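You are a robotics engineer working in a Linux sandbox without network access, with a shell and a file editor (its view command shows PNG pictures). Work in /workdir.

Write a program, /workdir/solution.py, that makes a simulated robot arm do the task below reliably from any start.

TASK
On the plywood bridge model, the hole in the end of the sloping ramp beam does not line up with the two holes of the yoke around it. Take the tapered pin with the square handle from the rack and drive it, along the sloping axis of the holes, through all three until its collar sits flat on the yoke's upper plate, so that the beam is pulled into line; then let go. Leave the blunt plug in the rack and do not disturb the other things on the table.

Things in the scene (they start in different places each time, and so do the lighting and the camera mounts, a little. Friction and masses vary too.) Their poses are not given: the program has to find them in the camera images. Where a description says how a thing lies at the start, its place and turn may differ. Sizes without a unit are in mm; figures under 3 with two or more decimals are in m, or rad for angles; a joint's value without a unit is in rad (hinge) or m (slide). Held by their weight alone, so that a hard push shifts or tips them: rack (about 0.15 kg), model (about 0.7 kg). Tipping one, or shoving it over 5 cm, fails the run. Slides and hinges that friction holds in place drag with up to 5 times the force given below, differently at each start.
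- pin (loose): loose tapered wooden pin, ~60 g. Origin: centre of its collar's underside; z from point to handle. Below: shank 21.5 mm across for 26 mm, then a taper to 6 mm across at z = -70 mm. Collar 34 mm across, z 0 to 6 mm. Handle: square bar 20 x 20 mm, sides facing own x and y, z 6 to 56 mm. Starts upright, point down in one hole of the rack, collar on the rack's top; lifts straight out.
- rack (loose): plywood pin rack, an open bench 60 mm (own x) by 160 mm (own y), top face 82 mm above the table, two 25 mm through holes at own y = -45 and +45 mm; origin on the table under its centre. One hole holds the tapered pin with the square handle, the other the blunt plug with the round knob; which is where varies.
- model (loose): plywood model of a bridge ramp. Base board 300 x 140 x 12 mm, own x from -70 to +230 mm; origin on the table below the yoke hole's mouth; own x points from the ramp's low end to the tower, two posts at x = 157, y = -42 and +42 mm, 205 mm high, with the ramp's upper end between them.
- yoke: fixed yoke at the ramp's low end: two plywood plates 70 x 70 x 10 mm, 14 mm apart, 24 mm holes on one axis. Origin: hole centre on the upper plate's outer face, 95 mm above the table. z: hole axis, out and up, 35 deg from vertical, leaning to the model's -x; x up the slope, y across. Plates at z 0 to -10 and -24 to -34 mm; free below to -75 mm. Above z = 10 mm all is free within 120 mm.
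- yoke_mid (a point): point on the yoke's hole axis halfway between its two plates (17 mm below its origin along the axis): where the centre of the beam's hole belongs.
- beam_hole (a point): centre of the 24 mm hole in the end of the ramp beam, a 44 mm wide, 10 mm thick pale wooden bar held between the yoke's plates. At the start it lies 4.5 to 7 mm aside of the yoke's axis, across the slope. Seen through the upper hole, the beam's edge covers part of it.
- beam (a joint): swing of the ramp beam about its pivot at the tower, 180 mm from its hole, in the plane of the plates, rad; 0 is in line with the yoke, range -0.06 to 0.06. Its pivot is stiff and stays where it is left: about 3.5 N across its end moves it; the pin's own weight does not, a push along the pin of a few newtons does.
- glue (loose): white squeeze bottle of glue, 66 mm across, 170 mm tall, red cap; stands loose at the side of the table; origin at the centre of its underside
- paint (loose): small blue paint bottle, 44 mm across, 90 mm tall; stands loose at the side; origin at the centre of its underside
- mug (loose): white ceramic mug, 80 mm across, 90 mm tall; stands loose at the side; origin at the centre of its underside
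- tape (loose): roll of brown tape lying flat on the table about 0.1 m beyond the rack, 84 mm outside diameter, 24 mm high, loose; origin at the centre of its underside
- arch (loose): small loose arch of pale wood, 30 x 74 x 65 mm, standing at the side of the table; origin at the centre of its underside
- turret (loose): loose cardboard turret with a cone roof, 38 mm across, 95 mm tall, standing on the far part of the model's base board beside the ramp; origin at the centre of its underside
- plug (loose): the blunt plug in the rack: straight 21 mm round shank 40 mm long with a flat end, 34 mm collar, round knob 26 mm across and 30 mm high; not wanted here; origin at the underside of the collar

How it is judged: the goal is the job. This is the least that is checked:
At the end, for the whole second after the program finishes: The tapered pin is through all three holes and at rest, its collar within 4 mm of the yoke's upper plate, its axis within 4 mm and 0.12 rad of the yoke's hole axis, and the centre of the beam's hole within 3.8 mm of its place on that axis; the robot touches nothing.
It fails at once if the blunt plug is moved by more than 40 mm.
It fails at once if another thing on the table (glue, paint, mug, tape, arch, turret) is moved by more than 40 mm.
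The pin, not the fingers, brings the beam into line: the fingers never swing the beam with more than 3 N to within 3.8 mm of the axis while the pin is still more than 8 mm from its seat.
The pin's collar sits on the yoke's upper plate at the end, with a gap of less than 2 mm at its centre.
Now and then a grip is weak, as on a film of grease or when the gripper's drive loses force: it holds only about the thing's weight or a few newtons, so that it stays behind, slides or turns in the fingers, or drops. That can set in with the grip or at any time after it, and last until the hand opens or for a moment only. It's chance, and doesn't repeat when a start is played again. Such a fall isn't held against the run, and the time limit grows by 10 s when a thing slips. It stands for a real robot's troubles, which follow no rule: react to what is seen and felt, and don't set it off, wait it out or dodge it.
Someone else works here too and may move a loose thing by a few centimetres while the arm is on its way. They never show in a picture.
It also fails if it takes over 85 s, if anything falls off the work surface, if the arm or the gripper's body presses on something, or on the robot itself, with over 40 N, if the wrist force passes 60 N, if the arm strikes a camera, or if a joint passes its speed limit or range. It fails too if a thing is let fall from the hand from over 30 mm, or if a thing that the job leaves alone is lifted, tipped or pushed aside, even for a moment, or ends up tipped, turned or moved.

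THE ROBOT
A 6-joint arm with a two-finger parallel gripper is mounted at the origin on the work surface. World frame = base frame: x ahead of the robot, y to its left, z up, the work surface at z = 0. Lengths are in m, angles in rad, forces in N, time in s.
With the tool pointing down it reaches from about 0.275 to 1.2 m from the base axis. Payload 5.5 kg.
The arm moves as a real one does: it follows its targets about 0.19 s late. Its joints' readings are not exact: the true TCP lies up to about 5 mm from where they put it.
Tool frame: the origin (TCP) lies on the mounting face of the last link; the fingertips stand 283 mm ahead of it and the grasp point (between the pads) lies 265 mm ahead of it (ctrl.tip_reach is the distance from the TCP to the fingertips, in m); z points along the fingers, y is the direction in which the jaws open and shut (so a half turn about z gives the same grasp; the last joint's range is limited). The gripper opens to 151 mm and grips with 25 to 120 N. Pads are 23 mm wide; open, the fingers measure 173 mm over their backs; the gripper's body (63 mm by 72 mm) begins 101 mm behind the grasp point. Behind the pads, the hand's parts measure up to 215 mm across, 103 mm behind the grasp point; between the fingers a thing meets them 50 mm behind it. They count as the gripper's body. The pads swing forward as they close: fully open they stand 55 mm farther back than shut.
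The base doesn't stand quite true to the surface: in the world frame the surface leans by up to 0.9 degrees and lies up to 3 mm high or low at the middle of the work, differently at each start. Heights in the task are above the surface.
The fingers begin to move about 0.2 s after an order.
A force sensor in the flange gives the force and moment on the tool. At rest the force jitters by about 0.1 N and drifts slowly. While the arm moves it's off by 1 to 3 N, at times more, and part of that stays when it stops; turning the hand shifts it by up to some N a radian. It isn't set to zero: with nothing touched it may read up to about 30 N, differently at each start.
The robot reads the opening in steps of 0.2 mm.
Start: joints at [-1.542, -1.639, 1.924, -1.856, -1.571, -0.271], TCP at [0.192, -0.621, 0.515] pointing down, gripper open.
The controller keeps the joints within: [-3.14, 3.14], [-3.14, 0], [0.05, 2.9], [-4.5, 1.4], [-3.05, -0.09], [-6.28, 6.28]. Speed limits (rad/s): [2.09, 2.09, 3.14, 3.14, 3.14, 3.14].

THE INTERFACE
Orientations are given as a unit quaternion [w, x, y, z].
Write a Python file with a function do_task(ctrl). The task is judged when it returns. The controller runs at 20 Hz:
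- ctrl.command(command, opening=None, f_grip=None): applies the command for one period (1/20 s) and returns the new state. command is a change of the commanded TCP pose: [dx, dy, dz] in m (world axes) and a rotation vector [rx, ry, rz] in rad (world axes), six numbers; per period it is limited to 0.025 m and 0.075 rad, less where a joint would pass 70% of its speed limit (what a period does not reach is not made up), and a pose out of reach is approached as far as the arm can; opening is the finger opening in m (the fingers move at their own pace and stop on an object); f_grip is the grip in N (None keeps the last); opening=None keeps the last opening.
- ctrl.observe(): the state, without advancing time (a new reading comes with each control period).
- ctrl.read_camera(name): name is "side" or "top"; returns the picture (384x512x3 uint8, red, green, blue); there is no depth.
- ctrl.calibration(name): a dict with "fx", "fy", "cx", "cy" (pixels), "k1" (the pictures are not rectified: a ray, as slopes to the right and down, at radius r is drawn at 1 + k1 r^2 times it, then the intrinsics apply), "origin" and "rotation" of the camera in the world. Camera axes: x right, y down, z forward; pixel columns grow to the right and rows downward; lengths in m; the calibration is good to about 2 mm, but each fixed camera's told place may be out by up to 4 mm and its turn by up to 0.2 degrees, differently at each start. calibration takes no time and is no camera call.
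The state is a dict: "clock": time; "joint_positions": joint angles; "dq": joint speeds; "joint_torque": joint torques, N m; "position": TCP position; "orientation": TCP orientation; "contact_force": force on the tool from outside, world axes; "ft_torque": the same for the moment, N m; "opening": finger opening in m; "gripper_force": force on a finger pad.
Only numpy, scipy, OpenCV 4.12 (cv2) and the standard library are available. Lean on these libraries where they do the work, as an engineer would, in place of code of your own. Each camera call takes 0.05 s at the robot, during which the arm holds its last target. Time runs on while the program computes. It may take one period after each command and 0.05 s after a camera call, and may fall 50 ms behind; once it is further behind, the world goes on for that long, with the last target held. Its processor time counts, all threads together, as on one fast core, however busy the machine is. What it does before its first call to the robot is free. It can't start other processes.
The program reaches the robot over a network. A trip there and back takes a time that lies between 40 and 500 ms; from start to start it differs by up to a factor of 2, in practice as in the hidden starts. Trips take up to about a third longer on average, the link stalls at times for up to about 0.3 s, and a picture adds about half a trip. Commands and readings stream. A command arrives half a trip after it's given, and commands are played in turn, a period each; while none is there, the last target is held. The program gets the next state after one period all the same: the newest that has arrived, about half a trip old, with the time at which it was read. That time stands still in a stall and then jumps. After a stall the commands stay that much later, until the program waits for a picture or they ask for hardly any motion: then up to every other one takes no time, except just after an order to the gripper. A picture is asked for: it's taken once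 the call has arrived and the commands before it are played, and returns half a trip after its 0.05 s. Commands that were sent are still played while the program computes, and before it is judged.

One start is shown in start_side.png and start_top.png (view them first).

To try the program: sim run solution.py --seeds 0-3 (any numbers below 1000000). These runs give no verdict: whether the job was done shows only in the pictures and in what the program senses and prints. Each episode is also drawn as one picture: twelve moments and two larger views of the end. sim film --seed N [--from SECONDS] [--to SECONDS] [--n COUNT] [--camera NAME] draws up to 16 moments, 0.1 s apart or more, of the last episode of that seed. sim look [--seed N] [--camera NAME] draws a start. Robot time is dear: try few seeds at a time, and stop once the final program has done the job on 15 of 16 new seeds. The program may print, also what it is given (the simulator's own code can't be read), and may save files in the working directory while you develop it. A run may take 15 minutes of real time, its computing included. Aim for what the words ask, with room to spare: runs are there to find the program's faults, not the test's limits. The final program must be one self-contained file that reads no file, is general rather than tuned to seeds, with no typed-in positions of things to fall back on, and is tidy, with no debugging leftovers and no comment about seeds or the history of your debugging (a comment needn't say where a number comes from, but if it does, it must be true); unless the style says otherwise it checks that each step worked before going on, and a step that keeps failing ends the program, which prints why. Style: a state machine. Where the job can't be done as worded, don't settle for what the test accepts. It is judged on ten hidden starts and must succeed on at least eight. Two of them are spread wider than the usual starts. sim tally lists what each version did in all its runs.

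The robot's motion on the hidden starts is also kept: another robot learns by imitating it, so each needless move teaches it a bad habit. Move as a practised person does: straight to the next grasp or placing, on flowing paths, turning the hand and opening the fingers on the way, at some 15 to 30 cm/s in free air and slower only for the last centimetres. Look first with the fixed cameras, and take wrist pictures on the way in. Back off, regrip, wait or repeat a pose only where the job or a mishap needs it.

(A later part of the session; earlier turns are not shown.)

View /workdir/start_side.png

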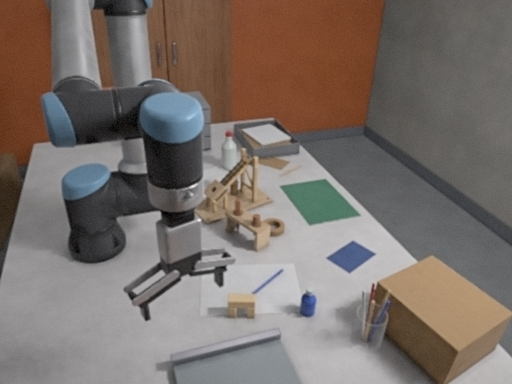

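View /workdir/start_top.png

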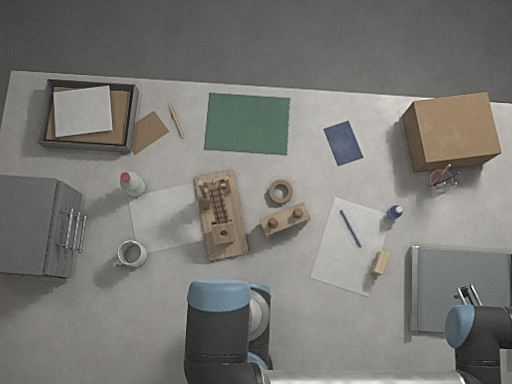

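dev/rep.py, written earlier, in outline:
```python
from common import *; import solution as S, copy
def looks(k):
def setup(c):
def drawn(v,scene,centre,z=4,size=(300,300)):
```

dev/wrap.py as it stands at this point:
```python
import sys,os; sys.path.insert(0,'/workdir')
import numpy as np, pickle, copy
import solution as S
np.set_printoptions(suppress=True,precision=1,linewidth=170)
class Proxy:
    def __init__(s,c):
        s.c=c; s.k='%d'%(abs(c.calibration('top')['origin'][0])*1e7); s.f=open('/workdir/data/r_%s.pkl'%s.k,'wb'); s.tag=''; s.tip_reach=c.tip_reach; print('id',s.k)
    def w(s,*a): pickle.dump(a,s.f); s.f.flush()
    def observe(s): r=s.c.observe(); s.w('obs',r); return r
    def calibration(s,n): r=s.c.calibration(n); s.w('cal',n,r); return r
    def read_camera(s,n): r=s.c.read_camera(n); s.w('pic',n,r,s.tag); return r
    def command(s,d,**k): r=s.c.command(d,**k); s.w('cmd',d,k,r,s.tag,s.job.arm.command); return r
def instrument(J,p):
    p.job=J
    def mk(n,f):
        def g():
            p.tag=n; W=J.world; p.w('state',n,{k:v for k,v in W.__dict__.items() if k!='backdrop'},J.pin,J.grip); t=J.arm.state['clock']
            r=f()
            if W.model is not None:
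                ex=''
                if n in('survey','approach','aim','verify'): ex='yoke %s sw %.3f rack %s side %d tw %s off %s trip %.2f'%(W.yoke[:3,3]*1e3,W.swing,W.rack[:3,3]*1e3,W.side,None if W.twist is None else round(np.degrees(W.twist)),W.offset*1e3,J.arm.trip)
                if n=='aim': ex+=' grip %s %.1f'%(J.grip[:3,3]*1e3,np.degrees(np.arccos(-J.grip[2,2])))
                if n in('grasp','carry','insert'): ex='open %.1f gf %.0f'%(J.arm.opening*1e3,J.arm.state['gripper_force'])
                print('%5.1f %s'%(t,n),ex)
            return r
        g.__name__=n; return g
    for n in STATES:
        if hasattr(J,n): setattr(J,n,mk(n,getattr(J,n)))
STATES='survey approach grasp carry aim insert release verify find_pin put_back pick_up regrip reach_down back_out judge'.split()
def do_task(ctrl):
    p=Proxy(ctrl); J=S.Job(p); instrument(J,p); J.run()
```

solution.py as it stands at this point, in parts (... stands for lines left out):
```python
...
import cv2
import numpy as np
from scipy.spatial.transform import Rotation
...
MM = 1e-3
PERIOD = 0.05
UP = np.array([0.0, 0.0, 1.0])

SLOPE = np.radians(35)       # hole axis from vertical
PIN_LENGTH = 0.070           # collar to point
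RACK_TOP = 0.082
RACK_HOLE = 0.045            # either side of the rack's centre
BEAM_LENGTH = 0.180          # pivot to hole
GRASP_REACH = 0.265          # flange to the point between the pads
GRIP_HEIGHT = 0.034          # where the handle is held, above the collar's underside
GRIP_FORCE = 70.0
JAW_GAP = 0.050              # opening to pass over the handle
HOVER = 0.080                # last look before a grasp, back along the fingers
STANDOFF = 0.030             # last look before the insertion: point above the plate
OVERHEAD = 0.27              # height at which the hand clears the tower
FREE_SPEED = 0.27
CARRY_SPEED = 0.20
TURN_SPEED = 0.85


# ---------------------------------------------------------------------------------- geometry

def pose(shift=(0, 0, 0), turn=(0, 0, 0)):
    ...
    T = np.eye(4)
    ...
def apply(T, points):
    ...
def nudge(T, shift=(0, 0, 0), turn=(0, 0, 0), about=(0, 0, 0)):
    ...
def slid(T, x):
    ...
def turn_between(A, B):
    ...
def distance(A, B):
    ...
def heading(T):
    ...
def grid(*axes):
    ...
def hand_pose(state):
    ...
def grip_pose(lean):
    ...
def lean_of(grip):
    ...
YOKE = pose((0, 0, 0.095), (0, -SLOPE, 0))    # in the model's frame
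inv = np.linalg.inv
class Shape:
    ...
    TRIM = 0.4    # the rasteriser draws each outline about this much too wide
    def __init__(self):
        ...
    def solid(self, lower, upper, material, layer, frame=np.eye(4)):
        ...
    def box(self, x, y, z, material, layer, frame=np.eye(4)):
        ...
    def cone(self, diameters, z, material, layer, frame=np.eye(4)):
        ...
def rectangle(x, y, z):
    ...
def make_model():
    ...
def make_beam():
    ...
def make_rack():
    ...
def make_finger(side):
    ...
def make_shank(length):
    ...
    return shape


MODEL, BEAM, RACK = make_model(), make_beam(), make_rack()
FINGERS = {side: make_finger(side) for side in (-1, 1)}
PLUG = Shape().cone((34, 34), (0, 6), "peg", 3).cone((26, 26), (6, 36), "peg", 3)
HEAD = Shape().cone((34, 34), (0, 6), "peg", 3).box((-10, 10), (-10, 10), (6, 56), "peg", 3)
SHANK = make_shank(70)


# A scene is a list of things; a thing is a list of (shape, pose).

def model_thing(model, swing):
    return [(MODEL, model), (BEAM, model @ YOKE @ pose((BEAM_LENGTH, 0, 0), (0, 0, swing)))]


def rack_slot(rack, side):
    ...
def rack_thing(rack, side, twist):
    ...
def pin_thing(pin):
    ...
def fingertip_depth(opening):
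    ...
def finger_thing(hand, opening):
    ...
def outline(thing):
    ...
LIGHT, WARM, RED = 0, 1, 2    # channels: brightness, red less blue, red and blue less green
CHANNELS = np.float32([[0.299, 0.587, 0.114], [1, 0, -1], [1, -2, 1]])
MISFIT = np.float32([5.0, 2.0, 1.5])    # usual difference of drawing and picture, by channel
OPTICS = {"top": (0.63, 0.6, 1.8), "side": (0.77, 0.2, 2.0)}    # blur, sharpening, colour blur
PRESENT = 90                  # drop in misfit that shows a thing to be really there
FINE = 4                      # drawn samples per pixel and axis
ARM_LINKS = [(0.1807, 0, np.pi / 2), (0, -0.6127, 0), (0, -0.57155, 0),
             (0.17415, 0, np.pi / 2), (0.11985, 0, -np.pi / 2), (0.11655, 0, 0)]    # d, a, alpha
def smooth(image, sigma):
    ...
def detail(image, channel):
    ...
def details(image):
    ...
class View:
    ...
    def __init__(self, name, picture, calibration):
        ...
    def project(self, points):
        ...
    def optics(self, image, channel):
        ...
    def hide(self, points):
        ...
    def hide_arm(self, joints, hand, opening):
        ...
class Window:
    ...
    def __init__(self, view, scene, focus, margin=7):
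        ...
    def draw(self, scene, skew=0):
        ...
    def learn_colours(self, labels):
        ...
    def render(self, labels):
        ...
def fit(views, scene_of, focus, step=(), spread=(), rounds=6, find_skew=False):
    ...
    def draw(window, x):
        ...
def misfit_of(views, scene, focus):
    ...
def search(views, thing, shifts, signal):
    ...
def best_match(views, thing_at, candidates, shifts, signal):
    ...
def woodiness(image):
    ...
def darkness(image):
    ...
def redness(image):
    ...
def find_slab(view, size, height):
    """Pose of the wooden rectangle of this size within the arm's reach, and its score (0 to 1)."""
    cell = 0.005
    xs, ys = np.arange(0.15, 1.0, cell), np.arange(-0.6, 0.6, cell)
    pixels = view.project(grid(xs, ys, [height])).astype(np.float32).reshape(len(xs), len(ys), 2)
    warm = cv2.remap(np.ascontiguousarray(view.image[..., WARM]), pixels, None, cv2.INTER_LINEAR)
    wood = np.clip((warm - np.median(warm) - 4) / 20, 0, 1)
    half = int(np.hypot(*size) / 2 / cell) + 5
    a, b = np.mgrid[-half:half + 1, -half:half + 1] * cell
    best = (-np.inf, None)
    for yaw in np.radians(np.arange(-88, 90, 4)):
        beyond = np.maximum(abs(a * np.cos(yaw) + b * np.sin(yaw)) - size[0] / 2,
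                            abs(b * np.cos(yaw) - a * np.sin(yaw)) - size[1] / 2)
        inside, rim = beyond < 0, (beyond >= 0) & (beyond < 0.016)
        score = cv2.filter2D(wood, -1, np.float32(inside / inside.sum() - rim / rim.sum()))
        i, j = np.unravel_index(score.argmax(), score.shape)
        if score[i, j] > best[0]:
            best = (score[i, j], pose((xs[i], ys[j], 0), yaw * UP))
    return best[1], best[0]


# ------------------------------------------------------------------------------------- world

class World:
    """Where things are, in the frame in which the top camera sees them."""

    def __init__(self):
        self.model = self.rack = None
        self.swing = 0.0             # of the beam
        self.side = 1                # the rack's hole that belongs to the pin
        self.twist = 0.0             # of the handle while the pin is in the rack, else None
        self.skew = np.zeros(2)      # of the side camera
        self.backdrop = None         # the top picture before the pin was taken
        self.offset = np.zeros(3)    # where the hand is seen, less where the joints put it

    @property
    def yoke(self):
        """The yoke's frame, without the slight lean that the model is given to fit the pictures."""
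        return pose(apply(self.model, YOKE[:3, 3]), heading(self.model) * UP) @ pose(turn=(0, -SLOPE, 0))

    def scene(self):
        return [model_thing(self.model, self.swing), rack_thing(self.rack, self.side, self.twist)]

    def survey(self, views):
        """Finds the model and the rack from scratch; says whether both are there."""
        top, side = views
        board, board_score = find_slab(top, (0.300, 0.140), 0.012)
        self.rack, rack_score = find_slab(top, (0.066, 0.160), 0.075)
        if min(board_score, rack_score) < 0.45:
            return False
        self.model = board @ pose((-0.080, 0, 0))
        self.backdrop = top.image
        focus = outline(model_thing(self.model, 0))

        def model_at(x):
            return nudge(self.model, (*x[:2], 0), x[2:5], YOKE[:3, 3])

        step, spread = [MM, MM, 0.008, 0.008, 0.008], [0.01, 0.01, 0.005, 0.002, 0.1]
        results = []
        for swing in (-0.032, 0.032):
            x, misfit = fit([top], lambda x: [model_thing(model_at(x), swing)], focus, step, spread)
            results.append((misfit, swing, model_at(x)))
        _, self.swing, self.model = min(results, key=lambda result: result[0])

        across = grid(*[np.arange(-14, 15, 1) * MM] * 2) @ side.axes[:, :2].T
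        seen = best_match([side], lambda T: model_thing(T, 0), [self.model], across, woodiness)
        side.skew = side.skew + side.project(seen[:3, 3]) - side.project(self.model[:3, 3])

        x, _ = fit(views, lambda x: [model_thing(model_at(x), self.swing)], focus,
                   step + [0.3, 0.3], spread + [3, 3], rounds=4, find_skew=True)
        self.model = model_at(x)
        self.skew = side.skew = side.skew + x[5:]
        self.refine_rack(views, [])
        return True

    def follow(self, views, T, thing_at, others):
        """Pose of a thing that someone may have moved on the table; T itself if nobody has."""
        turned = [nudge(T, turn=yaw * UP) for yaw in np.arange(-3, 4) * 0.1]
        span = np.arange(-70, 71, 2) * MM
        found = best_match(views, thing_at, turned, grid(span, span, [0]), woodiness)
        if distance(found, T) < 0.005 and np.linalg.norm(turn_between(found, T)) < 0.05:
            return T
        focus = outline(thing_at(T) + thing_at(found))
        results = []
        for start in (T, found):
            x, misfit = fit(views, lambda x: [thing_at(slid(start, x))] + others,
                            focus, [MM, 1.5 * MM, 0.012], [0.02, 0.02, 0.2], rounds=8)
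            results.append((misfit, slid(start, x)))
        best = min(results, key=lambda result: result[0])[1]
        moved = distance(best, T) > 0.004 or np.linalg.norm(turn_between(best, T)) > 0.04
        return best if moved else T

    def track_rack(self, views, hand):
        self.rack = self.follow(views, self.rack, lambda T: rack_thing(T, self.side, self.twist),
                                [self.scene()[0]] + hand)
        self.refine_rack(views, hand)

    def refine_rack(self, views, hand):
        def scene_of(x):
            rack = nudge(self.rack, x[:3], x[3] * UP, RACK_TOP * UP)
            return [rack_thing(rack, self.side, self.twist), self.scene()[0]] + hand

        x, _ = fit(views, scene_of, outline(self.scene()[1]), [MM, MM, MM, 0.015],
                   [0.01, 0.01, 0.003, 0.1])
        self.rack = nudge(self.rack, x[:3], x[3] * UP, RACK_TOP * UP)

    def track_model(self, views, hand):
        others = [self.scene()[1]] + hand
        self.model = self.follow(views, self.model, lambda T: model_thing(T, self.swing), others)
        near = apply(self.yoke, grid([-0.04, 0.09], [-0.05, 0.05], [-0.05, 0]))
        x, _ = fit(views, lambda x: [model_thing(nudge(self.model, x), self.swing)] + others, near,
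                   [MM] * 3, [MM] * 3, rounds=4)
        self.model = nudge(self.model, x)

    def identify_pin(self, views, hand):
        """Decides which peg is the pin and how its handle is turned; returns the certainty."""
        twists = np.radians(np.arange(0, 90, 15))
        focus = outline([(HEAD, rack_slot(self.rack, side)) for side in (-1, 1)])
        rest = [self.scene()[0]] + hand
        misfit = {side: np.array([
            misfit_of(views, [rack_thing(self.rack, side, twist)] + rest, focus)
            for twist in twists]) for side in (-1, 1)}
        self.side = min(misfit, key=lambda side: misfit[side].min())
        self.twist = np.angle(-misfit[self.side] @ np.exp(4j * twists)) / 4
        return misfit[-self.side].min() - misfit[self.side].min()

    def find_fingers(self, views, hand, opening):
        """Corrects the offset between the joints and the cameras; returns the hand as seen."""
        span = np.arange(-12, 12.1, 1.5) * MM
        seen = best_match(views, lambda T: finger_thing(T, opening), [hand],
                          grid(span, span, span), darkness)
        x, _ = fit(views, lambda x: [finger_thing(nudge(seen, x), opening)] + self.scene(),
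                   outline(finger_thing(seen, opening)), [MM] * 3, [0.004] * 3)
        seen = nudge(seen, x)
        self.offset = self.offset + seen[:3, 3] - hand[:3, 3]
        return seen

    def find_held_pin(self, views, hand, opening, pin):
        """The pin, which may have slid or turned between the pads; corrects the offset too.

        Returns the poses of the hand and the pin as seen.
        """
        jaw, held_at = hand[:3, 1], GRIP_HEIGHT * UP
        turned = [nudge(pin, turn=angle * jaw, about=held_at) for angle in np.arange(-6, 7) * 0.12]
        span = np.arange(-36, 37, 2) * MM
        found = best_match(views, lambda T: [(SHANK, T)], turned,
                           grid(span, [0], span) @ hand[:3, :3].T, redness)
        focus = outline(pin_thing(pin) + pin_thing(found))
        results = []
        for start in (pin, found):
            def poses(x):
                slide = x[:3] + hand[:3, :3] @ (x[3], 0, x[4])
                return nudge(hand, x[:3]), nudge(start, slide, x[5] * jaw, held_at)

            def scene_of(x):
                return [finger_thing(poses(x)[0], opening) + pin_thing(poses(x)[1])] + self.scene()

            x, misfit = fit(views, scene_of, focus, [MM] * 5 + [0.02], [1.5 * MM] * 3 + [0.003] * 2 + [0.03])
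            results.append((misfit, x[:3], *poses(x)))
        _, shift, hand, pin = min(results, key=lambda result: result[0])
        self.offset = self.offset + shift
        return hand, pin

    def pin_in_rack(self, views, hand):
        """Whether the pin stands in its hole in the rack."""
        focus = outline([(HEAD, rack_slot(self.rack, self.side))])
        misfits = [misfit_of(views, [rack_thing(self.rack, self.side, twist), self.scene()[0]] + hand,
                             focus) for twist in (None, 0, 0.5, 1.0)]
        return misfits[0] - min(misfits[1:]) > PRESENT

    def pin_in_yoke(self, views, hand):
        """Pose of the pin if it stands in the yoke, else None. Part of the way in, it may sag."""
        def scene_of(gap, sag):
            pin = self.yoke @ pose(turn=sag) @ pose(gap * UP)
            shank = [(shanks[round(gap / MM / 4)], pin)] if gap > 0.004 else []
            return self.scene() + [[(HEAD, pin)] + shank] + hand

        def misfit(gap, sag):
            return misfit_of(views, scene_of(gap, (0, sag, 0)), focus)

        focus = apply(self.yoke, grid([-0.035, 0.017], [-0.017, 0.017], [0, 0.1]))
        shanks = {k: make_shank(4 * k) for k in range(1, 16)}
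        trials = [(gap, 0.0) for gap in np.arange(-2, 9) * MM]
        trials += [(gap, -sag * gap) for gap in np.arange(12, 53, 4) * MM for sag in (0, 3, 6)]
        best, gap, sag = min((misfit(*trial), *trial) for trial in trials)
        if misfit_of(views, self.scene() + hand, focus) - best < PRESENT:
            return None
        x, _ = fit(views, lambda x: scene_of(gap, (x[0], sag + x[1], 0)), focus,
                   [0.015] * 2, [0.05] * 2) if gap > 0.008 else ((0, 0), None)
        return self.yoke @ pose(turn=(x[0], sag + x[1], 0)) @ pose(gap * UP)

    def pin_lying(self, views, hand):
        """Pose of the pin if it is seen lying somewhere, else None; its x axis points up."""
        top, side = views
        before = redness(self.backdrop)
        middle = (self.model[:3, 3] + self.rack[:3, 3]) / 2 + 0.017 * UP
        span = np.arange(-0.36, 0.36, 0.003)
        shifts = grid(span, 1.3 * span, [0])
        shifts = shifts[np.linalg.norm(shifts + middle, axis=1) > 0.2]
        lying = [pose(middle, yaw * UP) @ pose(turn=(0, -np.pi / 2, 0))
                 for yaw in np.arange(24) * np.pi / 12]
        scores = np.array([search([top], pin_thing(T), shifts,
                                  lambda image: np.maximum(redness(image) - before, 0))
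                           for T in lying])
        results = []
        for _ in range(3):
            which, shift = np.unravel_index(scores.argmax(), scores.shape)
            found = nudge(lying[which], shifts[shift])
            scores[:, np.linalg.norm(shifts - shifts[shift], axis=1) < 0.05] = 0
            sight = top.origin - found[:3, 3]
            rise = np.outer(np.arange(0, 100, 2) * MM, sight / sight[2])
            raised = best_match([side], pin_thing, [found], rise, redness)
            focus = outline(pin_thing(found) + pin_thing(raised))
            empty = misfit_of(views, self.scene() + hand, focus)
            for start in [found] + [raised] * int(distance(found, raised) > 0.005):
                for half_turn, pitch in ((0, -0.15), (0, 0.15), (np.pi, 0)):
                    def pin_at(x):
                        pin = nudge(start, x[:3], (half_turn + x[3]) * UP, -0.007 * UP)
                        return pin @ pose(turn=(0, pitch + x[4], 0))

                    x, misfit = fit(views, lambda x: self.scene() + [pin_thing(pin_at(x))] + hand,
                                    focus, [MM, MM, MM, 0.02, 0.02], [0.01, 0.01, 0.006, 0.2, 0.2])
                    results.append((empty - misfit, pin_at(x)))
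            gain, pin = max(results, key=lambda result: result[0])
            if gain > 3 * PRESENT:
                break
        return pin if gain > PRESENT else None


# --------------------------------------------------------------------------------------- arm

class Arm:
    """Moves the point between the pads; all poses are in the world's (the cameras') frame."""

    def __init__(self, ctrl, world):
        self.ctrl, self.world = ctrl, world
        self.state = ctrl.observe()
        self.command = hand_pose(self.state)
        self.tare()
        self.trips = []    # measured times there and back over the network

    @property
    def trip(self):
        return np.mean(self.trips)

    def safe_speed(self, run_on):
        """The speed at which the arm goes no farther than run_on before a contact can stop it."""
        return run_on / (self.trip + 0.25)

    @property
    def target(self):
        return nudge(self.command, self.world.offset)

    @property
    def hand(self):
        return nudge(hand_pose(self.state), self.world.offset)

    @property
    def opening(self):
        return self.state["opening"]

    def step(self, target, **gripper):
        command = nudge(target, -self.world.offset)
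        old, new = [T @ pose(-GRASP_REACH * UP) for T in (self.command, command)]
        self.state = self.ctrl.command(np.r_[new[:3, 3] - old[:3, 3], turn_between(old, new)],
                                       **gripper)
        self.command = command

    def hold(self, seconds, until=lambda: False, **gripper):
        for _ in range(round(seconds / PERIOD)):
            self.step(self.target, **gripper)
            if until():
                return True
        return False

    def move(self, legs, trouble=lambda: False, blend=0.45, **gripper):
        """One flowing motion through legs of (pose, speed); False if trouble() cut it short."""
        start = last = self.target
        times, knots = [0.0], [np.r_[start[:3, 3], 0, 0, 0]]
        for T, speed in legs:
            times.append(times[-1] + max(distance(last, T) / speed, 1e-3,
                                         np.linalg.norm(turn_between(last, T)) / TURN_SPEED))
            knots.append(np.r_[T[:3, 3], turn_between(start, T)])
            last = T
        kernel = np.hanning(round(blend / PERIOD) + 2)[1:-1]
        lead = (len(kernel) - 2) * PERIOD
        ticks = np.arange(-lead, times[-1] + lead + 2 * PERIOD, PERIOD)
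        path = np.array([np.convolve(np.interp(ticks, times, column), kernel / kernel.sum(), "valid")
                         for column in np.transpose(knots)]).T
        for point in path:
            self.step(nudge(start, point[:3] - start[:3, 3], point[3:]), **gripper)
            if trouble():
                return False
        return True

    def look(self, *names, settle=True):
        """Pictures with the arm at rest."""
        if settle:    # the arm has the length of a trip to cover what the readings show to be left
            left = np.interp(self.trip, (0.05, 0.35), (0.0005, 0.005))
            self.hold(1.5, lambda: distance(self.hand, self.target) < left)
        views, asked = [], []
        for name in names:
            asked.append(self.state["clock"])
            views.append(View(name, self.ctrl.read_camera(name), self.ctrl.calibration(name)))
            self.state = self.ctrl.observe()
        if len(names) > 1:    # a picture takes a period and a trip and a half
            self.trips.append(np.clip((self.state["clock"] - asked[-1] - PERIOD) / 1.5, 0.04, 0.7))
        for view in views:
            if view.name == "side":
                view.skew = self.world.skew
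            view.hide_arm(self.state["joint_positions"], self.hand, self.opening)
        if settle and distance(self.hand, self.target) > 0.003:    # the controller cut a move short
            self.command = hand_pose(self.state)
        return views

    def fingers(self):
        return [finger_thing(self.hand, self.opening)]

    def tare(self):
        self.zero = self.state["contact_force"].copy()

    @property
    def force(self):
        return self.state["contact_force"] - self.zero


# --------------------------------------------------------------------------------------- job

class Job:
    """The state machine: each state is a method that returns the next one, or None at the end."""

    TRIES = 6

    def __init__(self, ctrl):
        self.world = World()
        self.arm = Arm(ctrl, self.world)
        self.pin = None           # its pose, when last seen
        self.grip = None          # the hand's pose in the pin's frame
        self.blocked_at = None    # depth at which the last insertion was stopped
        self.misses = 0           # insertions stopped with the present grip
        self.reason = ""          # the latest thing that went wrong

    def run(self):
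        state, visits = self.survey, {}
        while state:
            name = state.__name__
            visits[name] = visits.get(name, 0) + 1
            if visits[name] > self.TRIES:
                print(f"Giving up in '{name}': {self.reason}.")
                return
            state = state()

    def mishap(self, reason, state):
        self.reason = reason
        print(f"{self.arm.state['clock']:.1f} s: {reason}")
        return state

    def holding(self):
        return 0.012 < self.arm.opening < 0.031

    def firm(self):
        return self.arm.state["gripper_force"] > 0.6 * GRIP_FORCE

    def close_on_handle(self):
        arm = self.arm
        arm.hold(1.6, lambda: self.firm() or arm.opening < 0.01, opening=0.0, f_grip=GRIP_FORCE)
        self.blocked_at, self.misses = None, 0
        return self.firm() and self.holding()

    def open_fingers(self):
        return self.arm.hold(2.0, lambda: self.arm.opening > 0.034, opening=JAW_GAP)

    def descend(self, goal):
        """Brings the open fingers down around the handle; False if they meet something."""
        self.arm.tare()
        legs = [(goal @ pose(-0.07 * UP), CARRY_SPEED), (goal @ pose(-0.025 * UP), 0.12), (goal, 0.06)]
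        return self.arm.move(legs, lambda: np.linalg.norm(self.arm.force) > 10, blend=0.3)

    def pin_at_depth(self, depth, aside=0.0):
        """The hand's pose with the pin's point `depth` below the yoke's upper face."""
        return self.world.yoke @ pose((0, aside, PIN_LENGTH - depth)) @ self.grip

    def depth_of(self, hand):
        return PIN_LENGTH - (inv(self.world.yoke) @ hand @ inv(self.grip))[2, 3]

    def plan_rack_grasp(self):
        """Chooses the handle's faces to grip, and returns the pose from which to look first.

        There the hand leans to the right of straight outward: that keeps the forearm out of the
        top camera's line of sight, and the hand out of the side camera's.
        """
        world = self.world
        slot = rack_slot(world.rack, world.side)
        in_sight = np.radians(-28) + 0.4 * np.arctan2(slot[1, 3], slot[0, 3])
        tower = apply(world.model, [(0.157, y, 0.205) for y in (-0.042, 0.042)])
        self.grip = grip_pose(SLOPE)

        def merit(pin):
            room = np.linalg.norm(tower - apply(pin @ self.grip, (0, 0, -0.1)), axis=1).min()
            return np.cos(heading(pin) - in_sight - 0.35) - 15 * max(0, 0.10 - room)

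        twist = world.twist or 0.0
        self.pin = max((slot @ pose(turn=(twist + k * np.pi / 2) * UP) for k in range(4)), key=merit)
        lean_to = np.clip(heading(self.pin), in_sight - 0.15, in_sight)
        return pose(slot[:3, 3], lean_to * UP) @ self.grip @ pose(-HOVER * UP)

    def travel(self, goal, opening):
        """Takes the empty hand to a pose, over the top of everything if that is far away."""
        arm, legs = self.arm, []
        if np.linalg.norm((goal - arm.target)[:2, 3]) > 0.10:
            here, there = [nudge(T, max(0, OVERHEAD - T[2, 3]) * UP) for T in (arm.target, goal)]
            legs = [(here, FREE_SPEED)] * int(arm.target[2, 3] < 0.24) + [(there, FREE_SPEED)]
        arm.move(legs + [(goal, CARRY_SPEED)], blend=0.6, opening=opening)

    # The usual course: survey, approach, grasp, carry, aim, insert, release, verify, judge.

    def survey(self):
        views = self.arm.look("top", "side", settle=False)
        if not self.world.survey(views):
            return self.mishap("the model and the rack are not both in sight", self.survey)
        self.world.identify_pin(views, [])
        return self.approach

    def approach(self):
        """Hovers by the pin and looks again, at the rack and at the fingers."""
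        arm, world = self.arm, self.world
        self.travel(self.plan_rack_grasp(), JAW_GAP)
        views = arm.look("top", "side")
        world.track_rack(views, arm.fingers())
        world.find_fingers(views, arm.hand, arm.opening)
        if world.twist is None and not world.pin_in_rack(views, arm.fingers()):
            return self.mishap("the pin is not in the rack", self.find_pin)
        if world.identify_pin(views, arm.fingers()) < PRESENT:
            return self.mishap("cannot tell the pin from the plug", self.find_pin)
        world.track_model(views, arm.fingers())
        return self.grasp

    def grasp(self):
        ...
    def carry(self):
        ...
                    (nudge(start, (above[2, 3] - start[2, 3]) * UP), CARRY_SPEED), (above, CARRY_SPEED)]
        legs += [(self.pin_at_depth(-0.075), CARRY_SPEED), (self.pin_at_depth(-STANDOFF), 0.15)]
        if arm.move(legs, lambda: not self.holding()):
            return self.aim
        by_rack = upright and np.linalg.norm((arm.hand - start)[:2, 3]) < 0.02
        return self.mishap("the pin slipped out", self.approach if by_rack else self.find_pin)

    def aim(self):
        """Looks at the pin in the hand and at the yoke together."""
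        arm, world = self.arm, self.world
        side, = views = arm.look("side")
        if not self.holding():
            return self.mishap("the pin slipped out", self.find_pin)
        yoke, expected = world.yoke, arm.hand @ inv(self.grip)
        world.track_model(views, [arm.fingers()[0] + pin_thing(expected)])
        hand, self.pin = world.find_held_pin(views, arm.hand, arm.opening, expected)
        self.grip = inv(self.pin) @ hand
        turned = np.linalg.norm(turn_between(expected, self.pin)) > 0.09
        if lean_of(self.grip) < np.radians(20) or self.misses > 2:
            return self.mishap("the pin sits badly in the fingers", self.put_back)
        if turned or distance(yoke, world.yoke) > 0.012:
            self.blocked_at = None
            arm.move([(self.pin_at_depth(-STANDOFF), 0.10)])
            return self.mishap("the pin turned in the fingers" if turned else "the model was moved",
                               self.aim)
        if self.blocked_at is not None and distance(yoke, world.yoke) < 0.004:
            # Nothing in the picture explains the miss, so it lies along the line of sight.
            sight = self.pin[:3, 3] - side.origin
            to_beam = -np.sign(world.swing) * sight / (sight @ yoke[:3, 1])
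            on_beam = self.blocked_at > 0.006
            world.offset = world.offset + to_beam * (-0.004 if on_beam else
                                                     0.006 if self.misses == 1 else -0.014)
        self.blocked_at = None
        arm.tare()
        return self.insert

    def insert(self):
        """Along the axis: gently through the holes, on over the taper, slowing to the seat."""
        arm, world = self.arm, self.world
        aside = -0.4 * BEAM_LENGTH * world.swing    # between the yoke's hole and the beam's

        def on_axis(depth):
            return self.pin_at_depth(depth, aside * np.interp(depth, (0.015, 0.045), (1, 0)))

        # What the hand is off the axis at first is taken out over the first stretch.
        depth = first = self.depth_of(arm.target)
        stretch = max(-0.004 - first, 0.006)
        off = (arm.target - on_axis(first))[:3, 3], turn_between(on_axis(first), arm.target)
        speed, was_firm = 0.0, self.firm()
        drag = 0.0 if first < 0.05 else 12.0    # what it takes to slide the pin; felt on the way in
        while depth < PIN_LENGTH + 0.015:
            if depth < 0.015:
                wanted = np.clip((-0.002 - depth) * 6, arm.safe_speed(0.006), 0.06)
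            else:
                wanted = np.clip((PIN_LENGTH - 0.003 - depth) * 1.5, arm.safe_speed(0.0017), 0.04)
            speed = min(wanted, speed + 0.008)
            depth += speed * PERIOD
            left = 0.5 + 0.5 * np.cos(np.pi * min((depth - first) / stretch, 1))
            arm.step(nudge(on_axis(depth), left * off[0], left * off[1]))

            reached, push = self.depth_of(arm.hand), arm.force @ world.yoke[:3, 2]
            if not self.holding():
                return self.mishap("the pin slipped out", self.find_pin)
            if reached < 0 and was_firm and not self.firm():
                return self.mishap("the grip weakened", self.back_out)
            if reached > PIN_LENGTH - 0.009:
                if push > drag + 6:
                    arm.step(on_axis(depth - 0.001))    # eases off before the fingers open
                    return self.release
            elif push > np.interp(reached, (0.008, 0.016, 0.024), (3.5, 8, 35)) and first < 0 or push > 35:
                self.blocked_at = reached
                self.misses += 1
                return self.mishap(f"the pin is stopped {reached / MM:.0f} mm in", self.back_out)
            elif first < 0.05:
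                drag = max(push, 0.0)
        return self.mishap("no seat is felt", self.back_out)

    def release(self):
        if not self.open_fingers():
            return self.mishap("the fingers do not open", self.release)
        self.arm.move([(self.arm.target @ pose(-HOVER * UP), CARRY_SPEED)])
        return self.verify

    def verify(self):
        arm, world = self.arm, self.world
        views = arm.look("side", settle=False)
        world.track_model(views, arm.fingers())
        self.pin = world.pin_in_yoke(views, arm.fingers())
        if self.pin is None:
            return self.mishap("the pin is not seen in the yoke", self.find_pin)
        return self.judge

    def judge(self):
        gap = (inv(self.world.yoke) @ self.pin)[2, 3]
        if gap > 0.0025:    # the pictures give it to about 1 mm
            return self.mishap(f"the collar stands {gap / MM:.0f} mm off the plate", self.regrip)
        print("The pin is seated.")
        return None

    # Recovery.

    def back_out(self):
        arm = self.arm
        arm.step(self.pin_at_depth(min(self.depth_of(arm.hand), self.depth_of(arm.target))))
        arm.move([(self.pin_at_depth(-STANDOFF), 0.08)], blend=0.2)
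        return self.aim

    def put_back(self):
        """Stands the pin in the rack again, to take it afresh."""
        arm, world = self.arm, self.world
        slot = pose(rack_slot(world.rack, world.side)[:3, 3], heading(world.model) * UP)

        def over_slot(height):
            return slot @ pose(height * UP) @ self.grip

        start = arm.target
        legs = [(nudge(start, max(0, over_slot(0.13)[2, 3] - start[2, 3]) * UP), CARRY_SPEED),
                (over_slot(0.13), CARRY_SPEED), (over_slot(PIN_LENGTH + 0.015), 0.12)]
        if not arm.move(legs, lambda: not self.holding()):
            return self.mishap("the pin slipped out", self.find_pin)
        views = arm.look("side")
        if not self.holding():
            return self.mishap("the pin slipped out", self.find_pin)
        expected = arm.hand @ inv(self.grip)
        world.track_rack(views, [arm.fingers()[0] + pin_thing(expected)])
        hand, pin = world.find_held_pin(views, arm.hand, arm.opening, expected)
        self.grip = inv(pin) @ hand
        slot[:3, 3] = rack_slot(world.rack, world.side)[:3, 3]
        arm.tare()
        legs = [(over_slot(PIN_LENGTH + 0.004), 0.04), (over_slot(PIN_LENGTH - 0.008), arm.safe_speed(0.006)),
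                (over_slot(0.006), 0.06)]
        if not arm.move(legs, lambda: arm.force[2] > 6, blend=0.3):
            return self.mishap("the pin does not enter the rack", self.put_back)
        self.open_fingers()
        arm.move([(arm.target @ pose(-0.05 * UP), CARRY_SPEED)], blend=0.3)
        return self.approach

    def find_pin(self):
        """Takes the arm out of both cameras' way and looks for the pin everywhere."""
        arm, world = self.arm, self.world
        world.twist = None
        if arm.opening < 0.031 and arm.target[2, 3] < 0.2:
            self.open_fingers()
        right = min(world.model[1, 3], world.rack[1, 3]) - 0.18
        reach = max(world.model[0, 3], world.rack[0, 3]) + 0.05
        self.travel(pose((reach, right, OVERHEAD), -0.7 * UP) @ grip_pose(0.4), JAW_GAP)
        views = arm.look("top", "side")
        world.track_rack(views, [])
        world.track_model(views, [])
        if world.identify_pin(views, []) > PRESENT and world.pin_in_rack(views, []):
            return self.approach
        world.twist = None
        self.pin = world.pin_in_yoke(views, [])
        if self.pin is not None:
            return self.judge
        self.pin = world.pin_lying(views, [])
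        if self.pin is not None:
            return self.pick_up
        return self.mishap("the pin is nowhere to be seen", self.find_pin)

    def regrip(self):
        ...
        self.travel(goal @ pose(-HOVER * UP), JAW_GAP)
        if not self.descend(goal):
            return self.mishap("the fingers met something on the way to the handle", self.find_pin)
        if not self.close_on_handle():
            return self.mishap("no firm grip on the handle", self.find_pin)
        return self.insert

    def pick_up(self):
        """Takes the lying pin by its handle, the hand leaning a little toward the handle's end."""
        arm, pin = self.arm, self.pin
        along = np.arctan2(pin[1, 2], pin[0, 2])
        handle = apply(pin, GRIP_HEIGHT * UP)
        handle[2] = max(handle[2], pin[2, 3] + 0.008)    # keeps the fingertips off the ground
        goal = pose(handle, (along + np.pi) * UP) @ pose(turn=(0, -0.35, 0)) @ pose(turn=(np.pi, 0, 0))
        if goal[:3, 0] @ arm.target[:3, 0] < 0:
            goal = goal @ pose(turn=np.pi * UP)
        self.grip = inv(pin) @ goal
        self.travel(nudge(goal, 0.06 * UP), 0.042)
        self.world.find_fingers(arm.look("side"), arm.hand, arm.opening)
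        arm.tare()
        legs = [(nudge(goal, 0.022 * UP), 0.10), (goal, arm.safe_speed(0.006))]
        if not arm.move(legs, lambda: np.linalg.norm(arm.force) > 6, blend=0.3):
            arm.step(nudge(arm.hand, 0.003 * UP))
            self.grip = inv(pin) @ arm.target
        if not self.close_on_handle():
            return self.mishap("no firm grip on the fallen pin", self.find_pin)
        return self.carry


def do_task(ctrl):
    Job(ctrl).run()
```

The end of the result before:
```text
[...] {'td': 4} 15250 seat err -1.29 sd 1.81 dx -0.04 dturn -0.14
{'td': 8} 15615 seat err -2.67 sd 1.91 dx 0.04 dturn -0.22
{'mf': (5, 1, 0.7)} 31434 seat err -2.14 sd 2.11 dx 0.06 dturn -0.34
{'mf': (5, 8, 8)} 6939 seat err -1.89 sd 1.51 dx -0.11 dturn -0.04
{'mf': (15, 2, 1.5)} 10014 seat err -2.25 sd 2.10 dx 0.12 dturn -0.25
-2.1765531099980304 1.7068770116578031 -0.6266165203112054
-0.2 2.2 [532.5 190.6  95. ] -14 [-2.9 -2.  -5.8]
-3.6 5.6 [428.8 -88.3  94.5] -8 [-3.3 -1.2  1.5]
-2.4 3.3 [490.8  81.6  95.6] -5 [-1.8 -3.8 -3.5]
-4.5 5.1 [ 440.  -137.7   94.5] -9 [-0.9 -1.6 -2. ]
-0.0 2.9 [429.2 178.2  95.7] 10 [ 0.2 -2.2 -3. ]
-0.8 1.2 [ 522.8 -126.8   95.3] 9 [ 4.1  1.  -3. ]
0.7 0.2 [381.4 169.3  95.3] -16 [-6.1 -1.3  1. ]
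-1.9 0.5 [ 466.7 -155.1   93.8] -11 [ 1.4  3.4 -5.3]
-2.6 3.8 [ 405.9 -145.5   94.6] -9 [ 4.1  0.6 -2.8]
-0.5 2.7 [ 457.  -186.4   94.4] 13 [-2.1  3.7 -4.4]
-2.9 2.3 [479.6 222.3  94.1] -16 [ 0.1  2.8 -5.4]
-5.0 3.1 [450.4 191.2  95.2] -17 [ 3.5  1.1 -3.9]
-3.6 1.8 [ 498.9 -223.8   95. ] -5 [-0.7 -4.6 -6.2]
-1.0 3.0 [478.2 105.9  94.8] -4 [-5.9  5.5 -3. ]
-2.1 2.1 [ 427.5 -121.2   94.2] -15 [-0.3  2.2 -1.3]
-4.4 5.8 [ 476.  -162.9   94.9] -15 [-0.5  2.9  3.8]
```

```bash
cd /workdir; python3 - <<'E'
s=open('solution.py').read()
def rep(a,b,n=1):
    global s
    assert s.count(a)>=1,a
    s=s.replace(a,b)
def between(a,b,new):
    global s
    i=s.index(a); j=s.index(b,i); s=s[:i]+new+s[j:]
between("    def identify_pin","    def find_fingers",'''    def identify_pin(self, views, hand, sides=(-1, 1)):
        """Decides in which of these holes the pin stands and how its handle is turned.

        Returns by how much that hole fits better than the other.
        """
        twists = np.radians(np.arange(0, 90, 15))
        focus = outline([(HEAD, rack_slot(self.rack, side)) for side in sides])
        rest = [self.scene()[0]] + hand
        misfit = {side: np.array([misfit_of(views, [rack_thing(self.rack, side, twist)] + rest, focus)
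                                  for twist in twists]) for side in sides}
        self.side = min(sides, key=lambda side: misfit[side].min())
        self.twist = np.angle(-misfit[self.side] @ np.exp(4j * twists)) / 4
        return np.ptp([values.min() for values in misfit.values()])

''')
between("    def pin_in_rack","    def pin_lying",'''    def pin_in_rack(self, views, hand):
        """Whether the pin stands in its own hole in the rack; notes its twist if so."""
        focus = outline([(HEAD, rack_slot(self.rack, self.side))])
        self.twist = None
        without = misfit_of(views, self.scene() + hand, focus)
        self.identify_pin(views, hand, [self.side])
        if without - misfit_of(views, self.scene() + hand, focus) < 2 * PRESENT:
            self.twist = None
        return self.twist is not None

    def pin_in_yoke(self, views, hand):
        """Pose of the pin if it stands in the yoke, else None. Part of the way in, it may sag."""
        def pin_at(gap, sag):
            return self.yoke @ pose(turn=(*sag, 0)) @ pose(gap * UP, self.roll * UP)

        def scene_of(gap, sag):
            pin = pin_at(gap, sag)
            shank = [(STUBS[round(gap / MM / 4)], pin)] if gap > 0.004 else []
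            return self.scene() + [[(HEAD, pin)] + shank] + hand

        def best_of(trials):
            return min((misfit_of(views, scene_of(gap, sag), focus), gap, sag) for gap, sag in trials)

        focus = apply(self.yoke, grid([-0.035, 0.017], [-0.017, 0.017], [0, 0.1]))
        without = misfit_of(views, self.scene() + hand, focus)
        best, gap, sag = best_of((gap, (0, 0)) for gap in np.arange(-2, 9) * MM)
        if gap > SEATED or without - best < PRESENT:
            best, gap, sag = min((best, gap, sag), best_of(
                (gap, (0, -rate * gap)) for gap in np.arange(12, 53, 4) * MM for rate in (0, 3, 6)))
        if without - best < PRESENT:
            return None
        if gap > 0.008:
            sag = sag + fit(views, lambda x: scene_of(gap, sag + x), focus, [0.015] * 2, [0.05] * 2)[0]
        return pin_at(gap, sag)

''')
rep("SHANK = make_shank(70)\n","SHANK = make_shank(70)\nSTUBS = {k: make_shank(4 * k) for k in range(1, 14)}    # what shows of it above the yoke\n")
rep("FREE_SPEED = 0.27","SEATED = 0.0025              # largest gap seen under a seated collar; it reads to about 1 mm\nFREE_SPEED = 0.27")
rep("        self.skew = np.zeros(2)      # of the side","        self.roll = 0.0              # of the pin about its axis in the yoke\n        self.skew = np.zeros(2)      # of the side")
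rep("return np.mean(self.trips)","return np.mean(self.trips or [0.4])")
rep('views = self.arm.look("top", "side", settle=False)','views = self.arm.look("top", "side")')
rep("pose((0, aside, PIN_LENGTH - depth)) @ self.grip","pose((*aside, PIN_LENGTH - depth), self.world.roll * UP) @ self.grip")
rep("def pin_at_depth(self, depth, aside=0.0)","def pin_at_depth(self, depth, aside=(0, 0))")
between("        if world.twist is None and not world.pin_in_rack","    def aim(self)",'''        if world.twist is None:    # it has been handled: its hole is known, but is it there?
            if not world.pin_in_rack(views, arm.fingers()):
                return self.mishap("the pin is not in the rack", self.find_pin)
        elif world.identify_pin(views, arm.fingers()) < PRESENT:
            return self.mishap("cannot tell the pin from the plug", self.survey_again)
        world.track_model(views, arm.fingers())
        return self.reach

    def reach(self):
        self.plan_rack_grasp()
        if not self.descend(self.pin @ self.grip):
            return self.mishap("the fingers met something on the way to the handle", self.approach)
        self.world.twist, self.world.roll = None, 0.0
        return self.grasp

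    def grasp(self):
        if self.close_on_handle():
            return self.carry
        if self.holding():
            return self.mishap("the grip is weak", self.loosen)
        self.open_fingers()
        return self.mishap("the fingers missed the handle",
                           self.approach if self.upright() else self.find_pin)

    def carry(self):
        arm = self.arm
        start = arm.target
        legs = [(nudge(start, 0.02 * UP), 0.08)]
        if self.upright():
            legs += [(nudge(start, 0.13 * UP), CARRY_SPEED)]
        else:    # picked up from where it fell: it is turned to the yoke above everything
            above = self.pin_at_depth(-0.19)
            legs += [(nudge(start, (above[2, 3] - start[2, 3]) * UP), CARRY_SPEED), (above, CARRY_SPEED)]
        legs += [(self.pin_at_depth(-0.075), CARRY_SPEED), (self.pin_at_depth(-STANDOFF), 0.15)]

        def weak_at_once():
            return not self.firm() and distance(arm.target, start) < 0.022

        if arm.move(legs, lambda: not self.holding() or weak_at_once()):
            return self.aim
        if self.holding():
            return self.mishap("the grip is weak", self.loosen)
        by_rack = self.upright() and np.linalg.norm((arm.hand - start)[:2, 3]) < 0.02
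        return self.mishap("the pin slipped out", self.approach if by_rack else self.find_pin)

''')
rep("    def firm(self):",'''    def upright(self):
        return self.pin[2, 2] > 0.95

    def firm(self):''')
rep("return 0.012 < self.arm.opening < 0.031","return 0.015 < self.arm.opening < 0.031")
between("    def insert(self)","    def release",'''    def insert(self):
        """Along the axis: gently into the holes, on over the taper, slowing to the seat."""
        arm, world = self.arm, self.world
        between_holes = np.array([0, -0.4 * BEAM_LENGTH * world.swing])
        give = np.zeros(2)    # how far the hand has yielded to forces across the pin

        def on_axis(depth):
            return self.pin_at_depth(depth, give + between_holes * np.interp(depth, (0.015, 0.045), (1, 0)))

        # What the hand is off the axis at first is taken out over the first stretch.
        depth = first = self.depth_of(arm.target)
        stretch = max(-0.004 - first, 0.008)
        off = (arm.target - on_axis(first))[:3, 3], turn_between(on_axis(first), arm.target)
        speed, drag, was_firm = 0.0, 0.0, self.firm()
        unsure = first > 0    # of how far the seat is: after a regrip, or once the grip was weak
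        while depth < PIN_LENGTH + 0.015:
            if depth < 0.015:
                wanted = np.clip((-0.002 - depth) * 6, arm.safe_speed(0.006), 0.06)
            else:
                wanted = np.clip((PIN_LENGTH - 0.005 - depth) * 1.6, arm.safe_speed(0.0019), 0.04)
            if unsure and depth > 0:
                wanted = min(wanted, arm.safe_speed(0.0025))
            speed = min(wanted, speed + 0.008)
            depth += speed * PERIOD
            left = 0.5 + 0.5 * np.cos(np.pi * min((depth - first) / stretch, 1))
            arm.step(nudge(on_axis(depth), left * off[0], left * off[1]))

            reached = self.depth_of(arm.hand)
            *across, push = arm.force @ world.yoke[:3, :3]
            unsure = unsure or not self.firm()
            if not self.holding():
                return self.mishap("the pin slipped out", self.find_pin)
            if reached < 0 and was_firm and not self.firm():
                return self.mishap("the grip weakened", self.back_out)
            if reached < 0.024 and first < 0:
                if push > np.interp(reached, (0.008, 0.016, 0.024), (3.5, 8, 20)):
                    self.blocked_at, self.misses = reached, self.misses + 1
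                    return self.mishap(f"the pin is stopped {reached / MM:.0f} mm in", self.back_out)
                continue
            if reached < PIN_LENGTH - 0.010 and not unsure:
                drag, limit = max(push, 0.0), 32.0
            else:
                limit = max(drag + 6, 20.0 if unsure else 0.0)
            if push > limit:
                arm.step(on_axis(depth - 0.001))    # eases off before the fingers open
                return self.release
            excess = across - np.clip(across, -1.5, 1.5)
            give = np.clip(give + YIELD * excess * PERIOD, -0.003, 0.003)
        return self.mishap("no seat is felt", self.back_out)

''')
rep("FREE_SPEED = 0.27","YIELD = 0.0004               # m/s of sideways give for each N across the pin\nFREE_SPEED = 0.27")
rep("if gap > 0.0025:    # the pictures give it to about 1 mm","if gap > SEATED:")
rep("    def back_out(self):",'''    def survey_again(self):
        self.stand_back()
        return self.survey

    def loosen(self):
        """Lets go of a pin that has hardly left its place, to grip it afresh."""
        self.open_fingers()
        self.arm.move([(self.pin @ self.grip, 0.06)], blend=0.2)
        return self.grasp

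    def back_out(self):''')
between("        if arm.opening < 0.031 and arm.target","        self.pin = world.pin_in_yoke(views, [])",'''        self.stand_back()
        views = arm.look("top", "side")
        world.track_rack(views, [])
        world.track_model(views, [])
        if world.pin_in_rack(views, []):
            return self.approach
''')
rep("    # The usual course: survey, approach, grasp,",'''    def stand_back(self):
        """Takes the arm up and to the left, where it hides the work from neither camera."""
        if self.arm.target[2, 3] < 0.2:
            self.open_fingers()
        self.travel(pose((0.36, 0.42, OVERHEAD), UP) @ grip_pose(0.5), JAW_GAP)

    # The usual course: survey, approach, reach, grasp,''')
rep('''"""Takes the arm out of both cameras' way and looks for the pin everywhere."""''','''"""Looks for a lost pin: in the rack, in the yoke, then lying anywhere."""''')
between("    def pick_up(self)","def do_task",'''    def pick_up(self):
        """Takes the lying pin by its handle, the hand leaning a little toward the handle's end.

        Held so nearly crosswise, it goes into the yoke with the hand turned aside of the ramp.
        """
        arm, pin = self.arm, self.pin
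        handle = apply(pin, (GRIP_HEIGHT + 0.003) * UP)
        handle[2] = max(handle[2], pin[2, 3] + 0.007)    # keeps the fingertips off the ground
        upright = pose(handle, np.arctan2(-pin[1, 2], -pin[0, 2]) * UP) @ pose(turn=(np.pi, 0, 0))
        for lean in np.arange(0.35, -0.01, -0.05):
            goal = upright @ pose(turn=(0, lean, 0))
            if np.linalg.norm(apply(goal, -WRIST_REACH * UP)[:2]) > 0.23:    # clear of the base axis
                break
        if goal[:3, 0] @ arm.target[:3, 0] < 0:
            goal = goal @ pose(turn=np.pi * UP)
        self.travel(nudge(goal, 0.06 * UP), 0.042)
        self.world.find_fingers(arm.look("side"), arm.hand, arm.opening)
        arm.tare()
        legs = [(nudge(goal, 0.022 * UP), 0.10), (goal, arm.safe_speed(0.006))]
        if not arm.move(legs, lambda: np.linalg.norm(arm.force) > 6, blend=0.3):
            arm.step(nudge(arm.hand, 0.003 * UP))
        self.grip, self.world.roll = inv(pin) @ arm.target, np.radians(45)
        return self.grasp


''')
rep("GRIP_HEIGHT = 0.034","WRIST_REACH = 0.382          # last wrist axis but one to that point\nGRIP_HEIGHT = 0.034")
rep("        slot = pose(rack_slot(world.rack, world.side)[:3, 3], heading(world.model) * UP)","        slot = pose(rack_slot(world.rack, world.side)[:3, 3], (heading(world.model) + world.roll) * UP)")
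rep('''        side, = views = arm.look("side")''','''        views = arm.look("side")''')
rep("sight = self.pin[:3, 3] - side.origin","sight = self.pin[:3, 3] - views[0].origin")
open('solution.py','w').write(s)
E
sed -i "s/back_out judge'/back_out judge reach loosen survey_again'/" dev/wrap.py
cd dev; cat > t8.py <<'E'
from rep import *; import time
ims=[]
for k in map(int,sys.argv[1:]):
    C=looks(k); c=[c for c in C if c['name']=='find_pin'][0]; W,V,h,op=setup(c); W.backdrop=S.View('top',C[0]['pics'][0][1],c['cal']['top']).image; W.twist=None
    t=time.time(); W.track_rack(V,[]); W.track_model(V,[]); print(W.pin_in_rack(V,[]),W.pin_in_yoke(V,[]),time.time()-t); P=W.pin_lying(V,[]); print(time.time()-t,P[:3,3]*1e3,P[:3,2]*100)
    for v in V: ims+=drawn(v,W.scene()+[S.pin_thing(P)],P[:3,3],5)
show(ims,6)
E
OMP_NUM_THREADS=1 python3 t8.py 1959049 1787562
```

View /workdir/dev/z.png

```text
False None 0.6657214164733887
Traceback (most recent call last):
  File "/workdir/dev/t8.py", line 5, in <module>
    t=time.time(); W.track_rack(V,[]); W.track_model(V,[]); print(W.pin_in_rack(V,[]),W.pin_in_yoke(V,[]),time.time()-t); P=W.pin_lying(V,[]); print(time.time()-t,P[:3,3]*1e3,P[:3,2]*100)
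                                                                                                                            ~~~~~~~~~~~^^^^^^
  File "/workdir/solution.py", line 698, in pin_lying
    scores = np.array([search([top], pin_thing(T), shifts,
                       ~~~~~~^^^^^^^^^^^^^^^^^^^^^^^^^^^^^
  File "/workdir/solution.py", line 458, in search
    score += cv2.remap(match, np.float32(moves + pad)[:, None], None, cv2.INTER_CUBIC).ravel()
             ~~~~~~~~~^^^^^^^^^^^^^^^^^^^^^^^^^^^^^^^^^^^^^^^^^^^^^^^^^^^^^^^^^^^^^^^^
cv2.error: OpenCV(4.12.0) /io/opencv/modules/imgproc/src/imgwarp.cpp:1713: error: (-215:Assertion failed) dst.cols < SHRT_MAX && dst.rows < SHRT_MAX && src.cols < SHRT_MAX && src.rows < SHRT_MAX in function 'remap'
```

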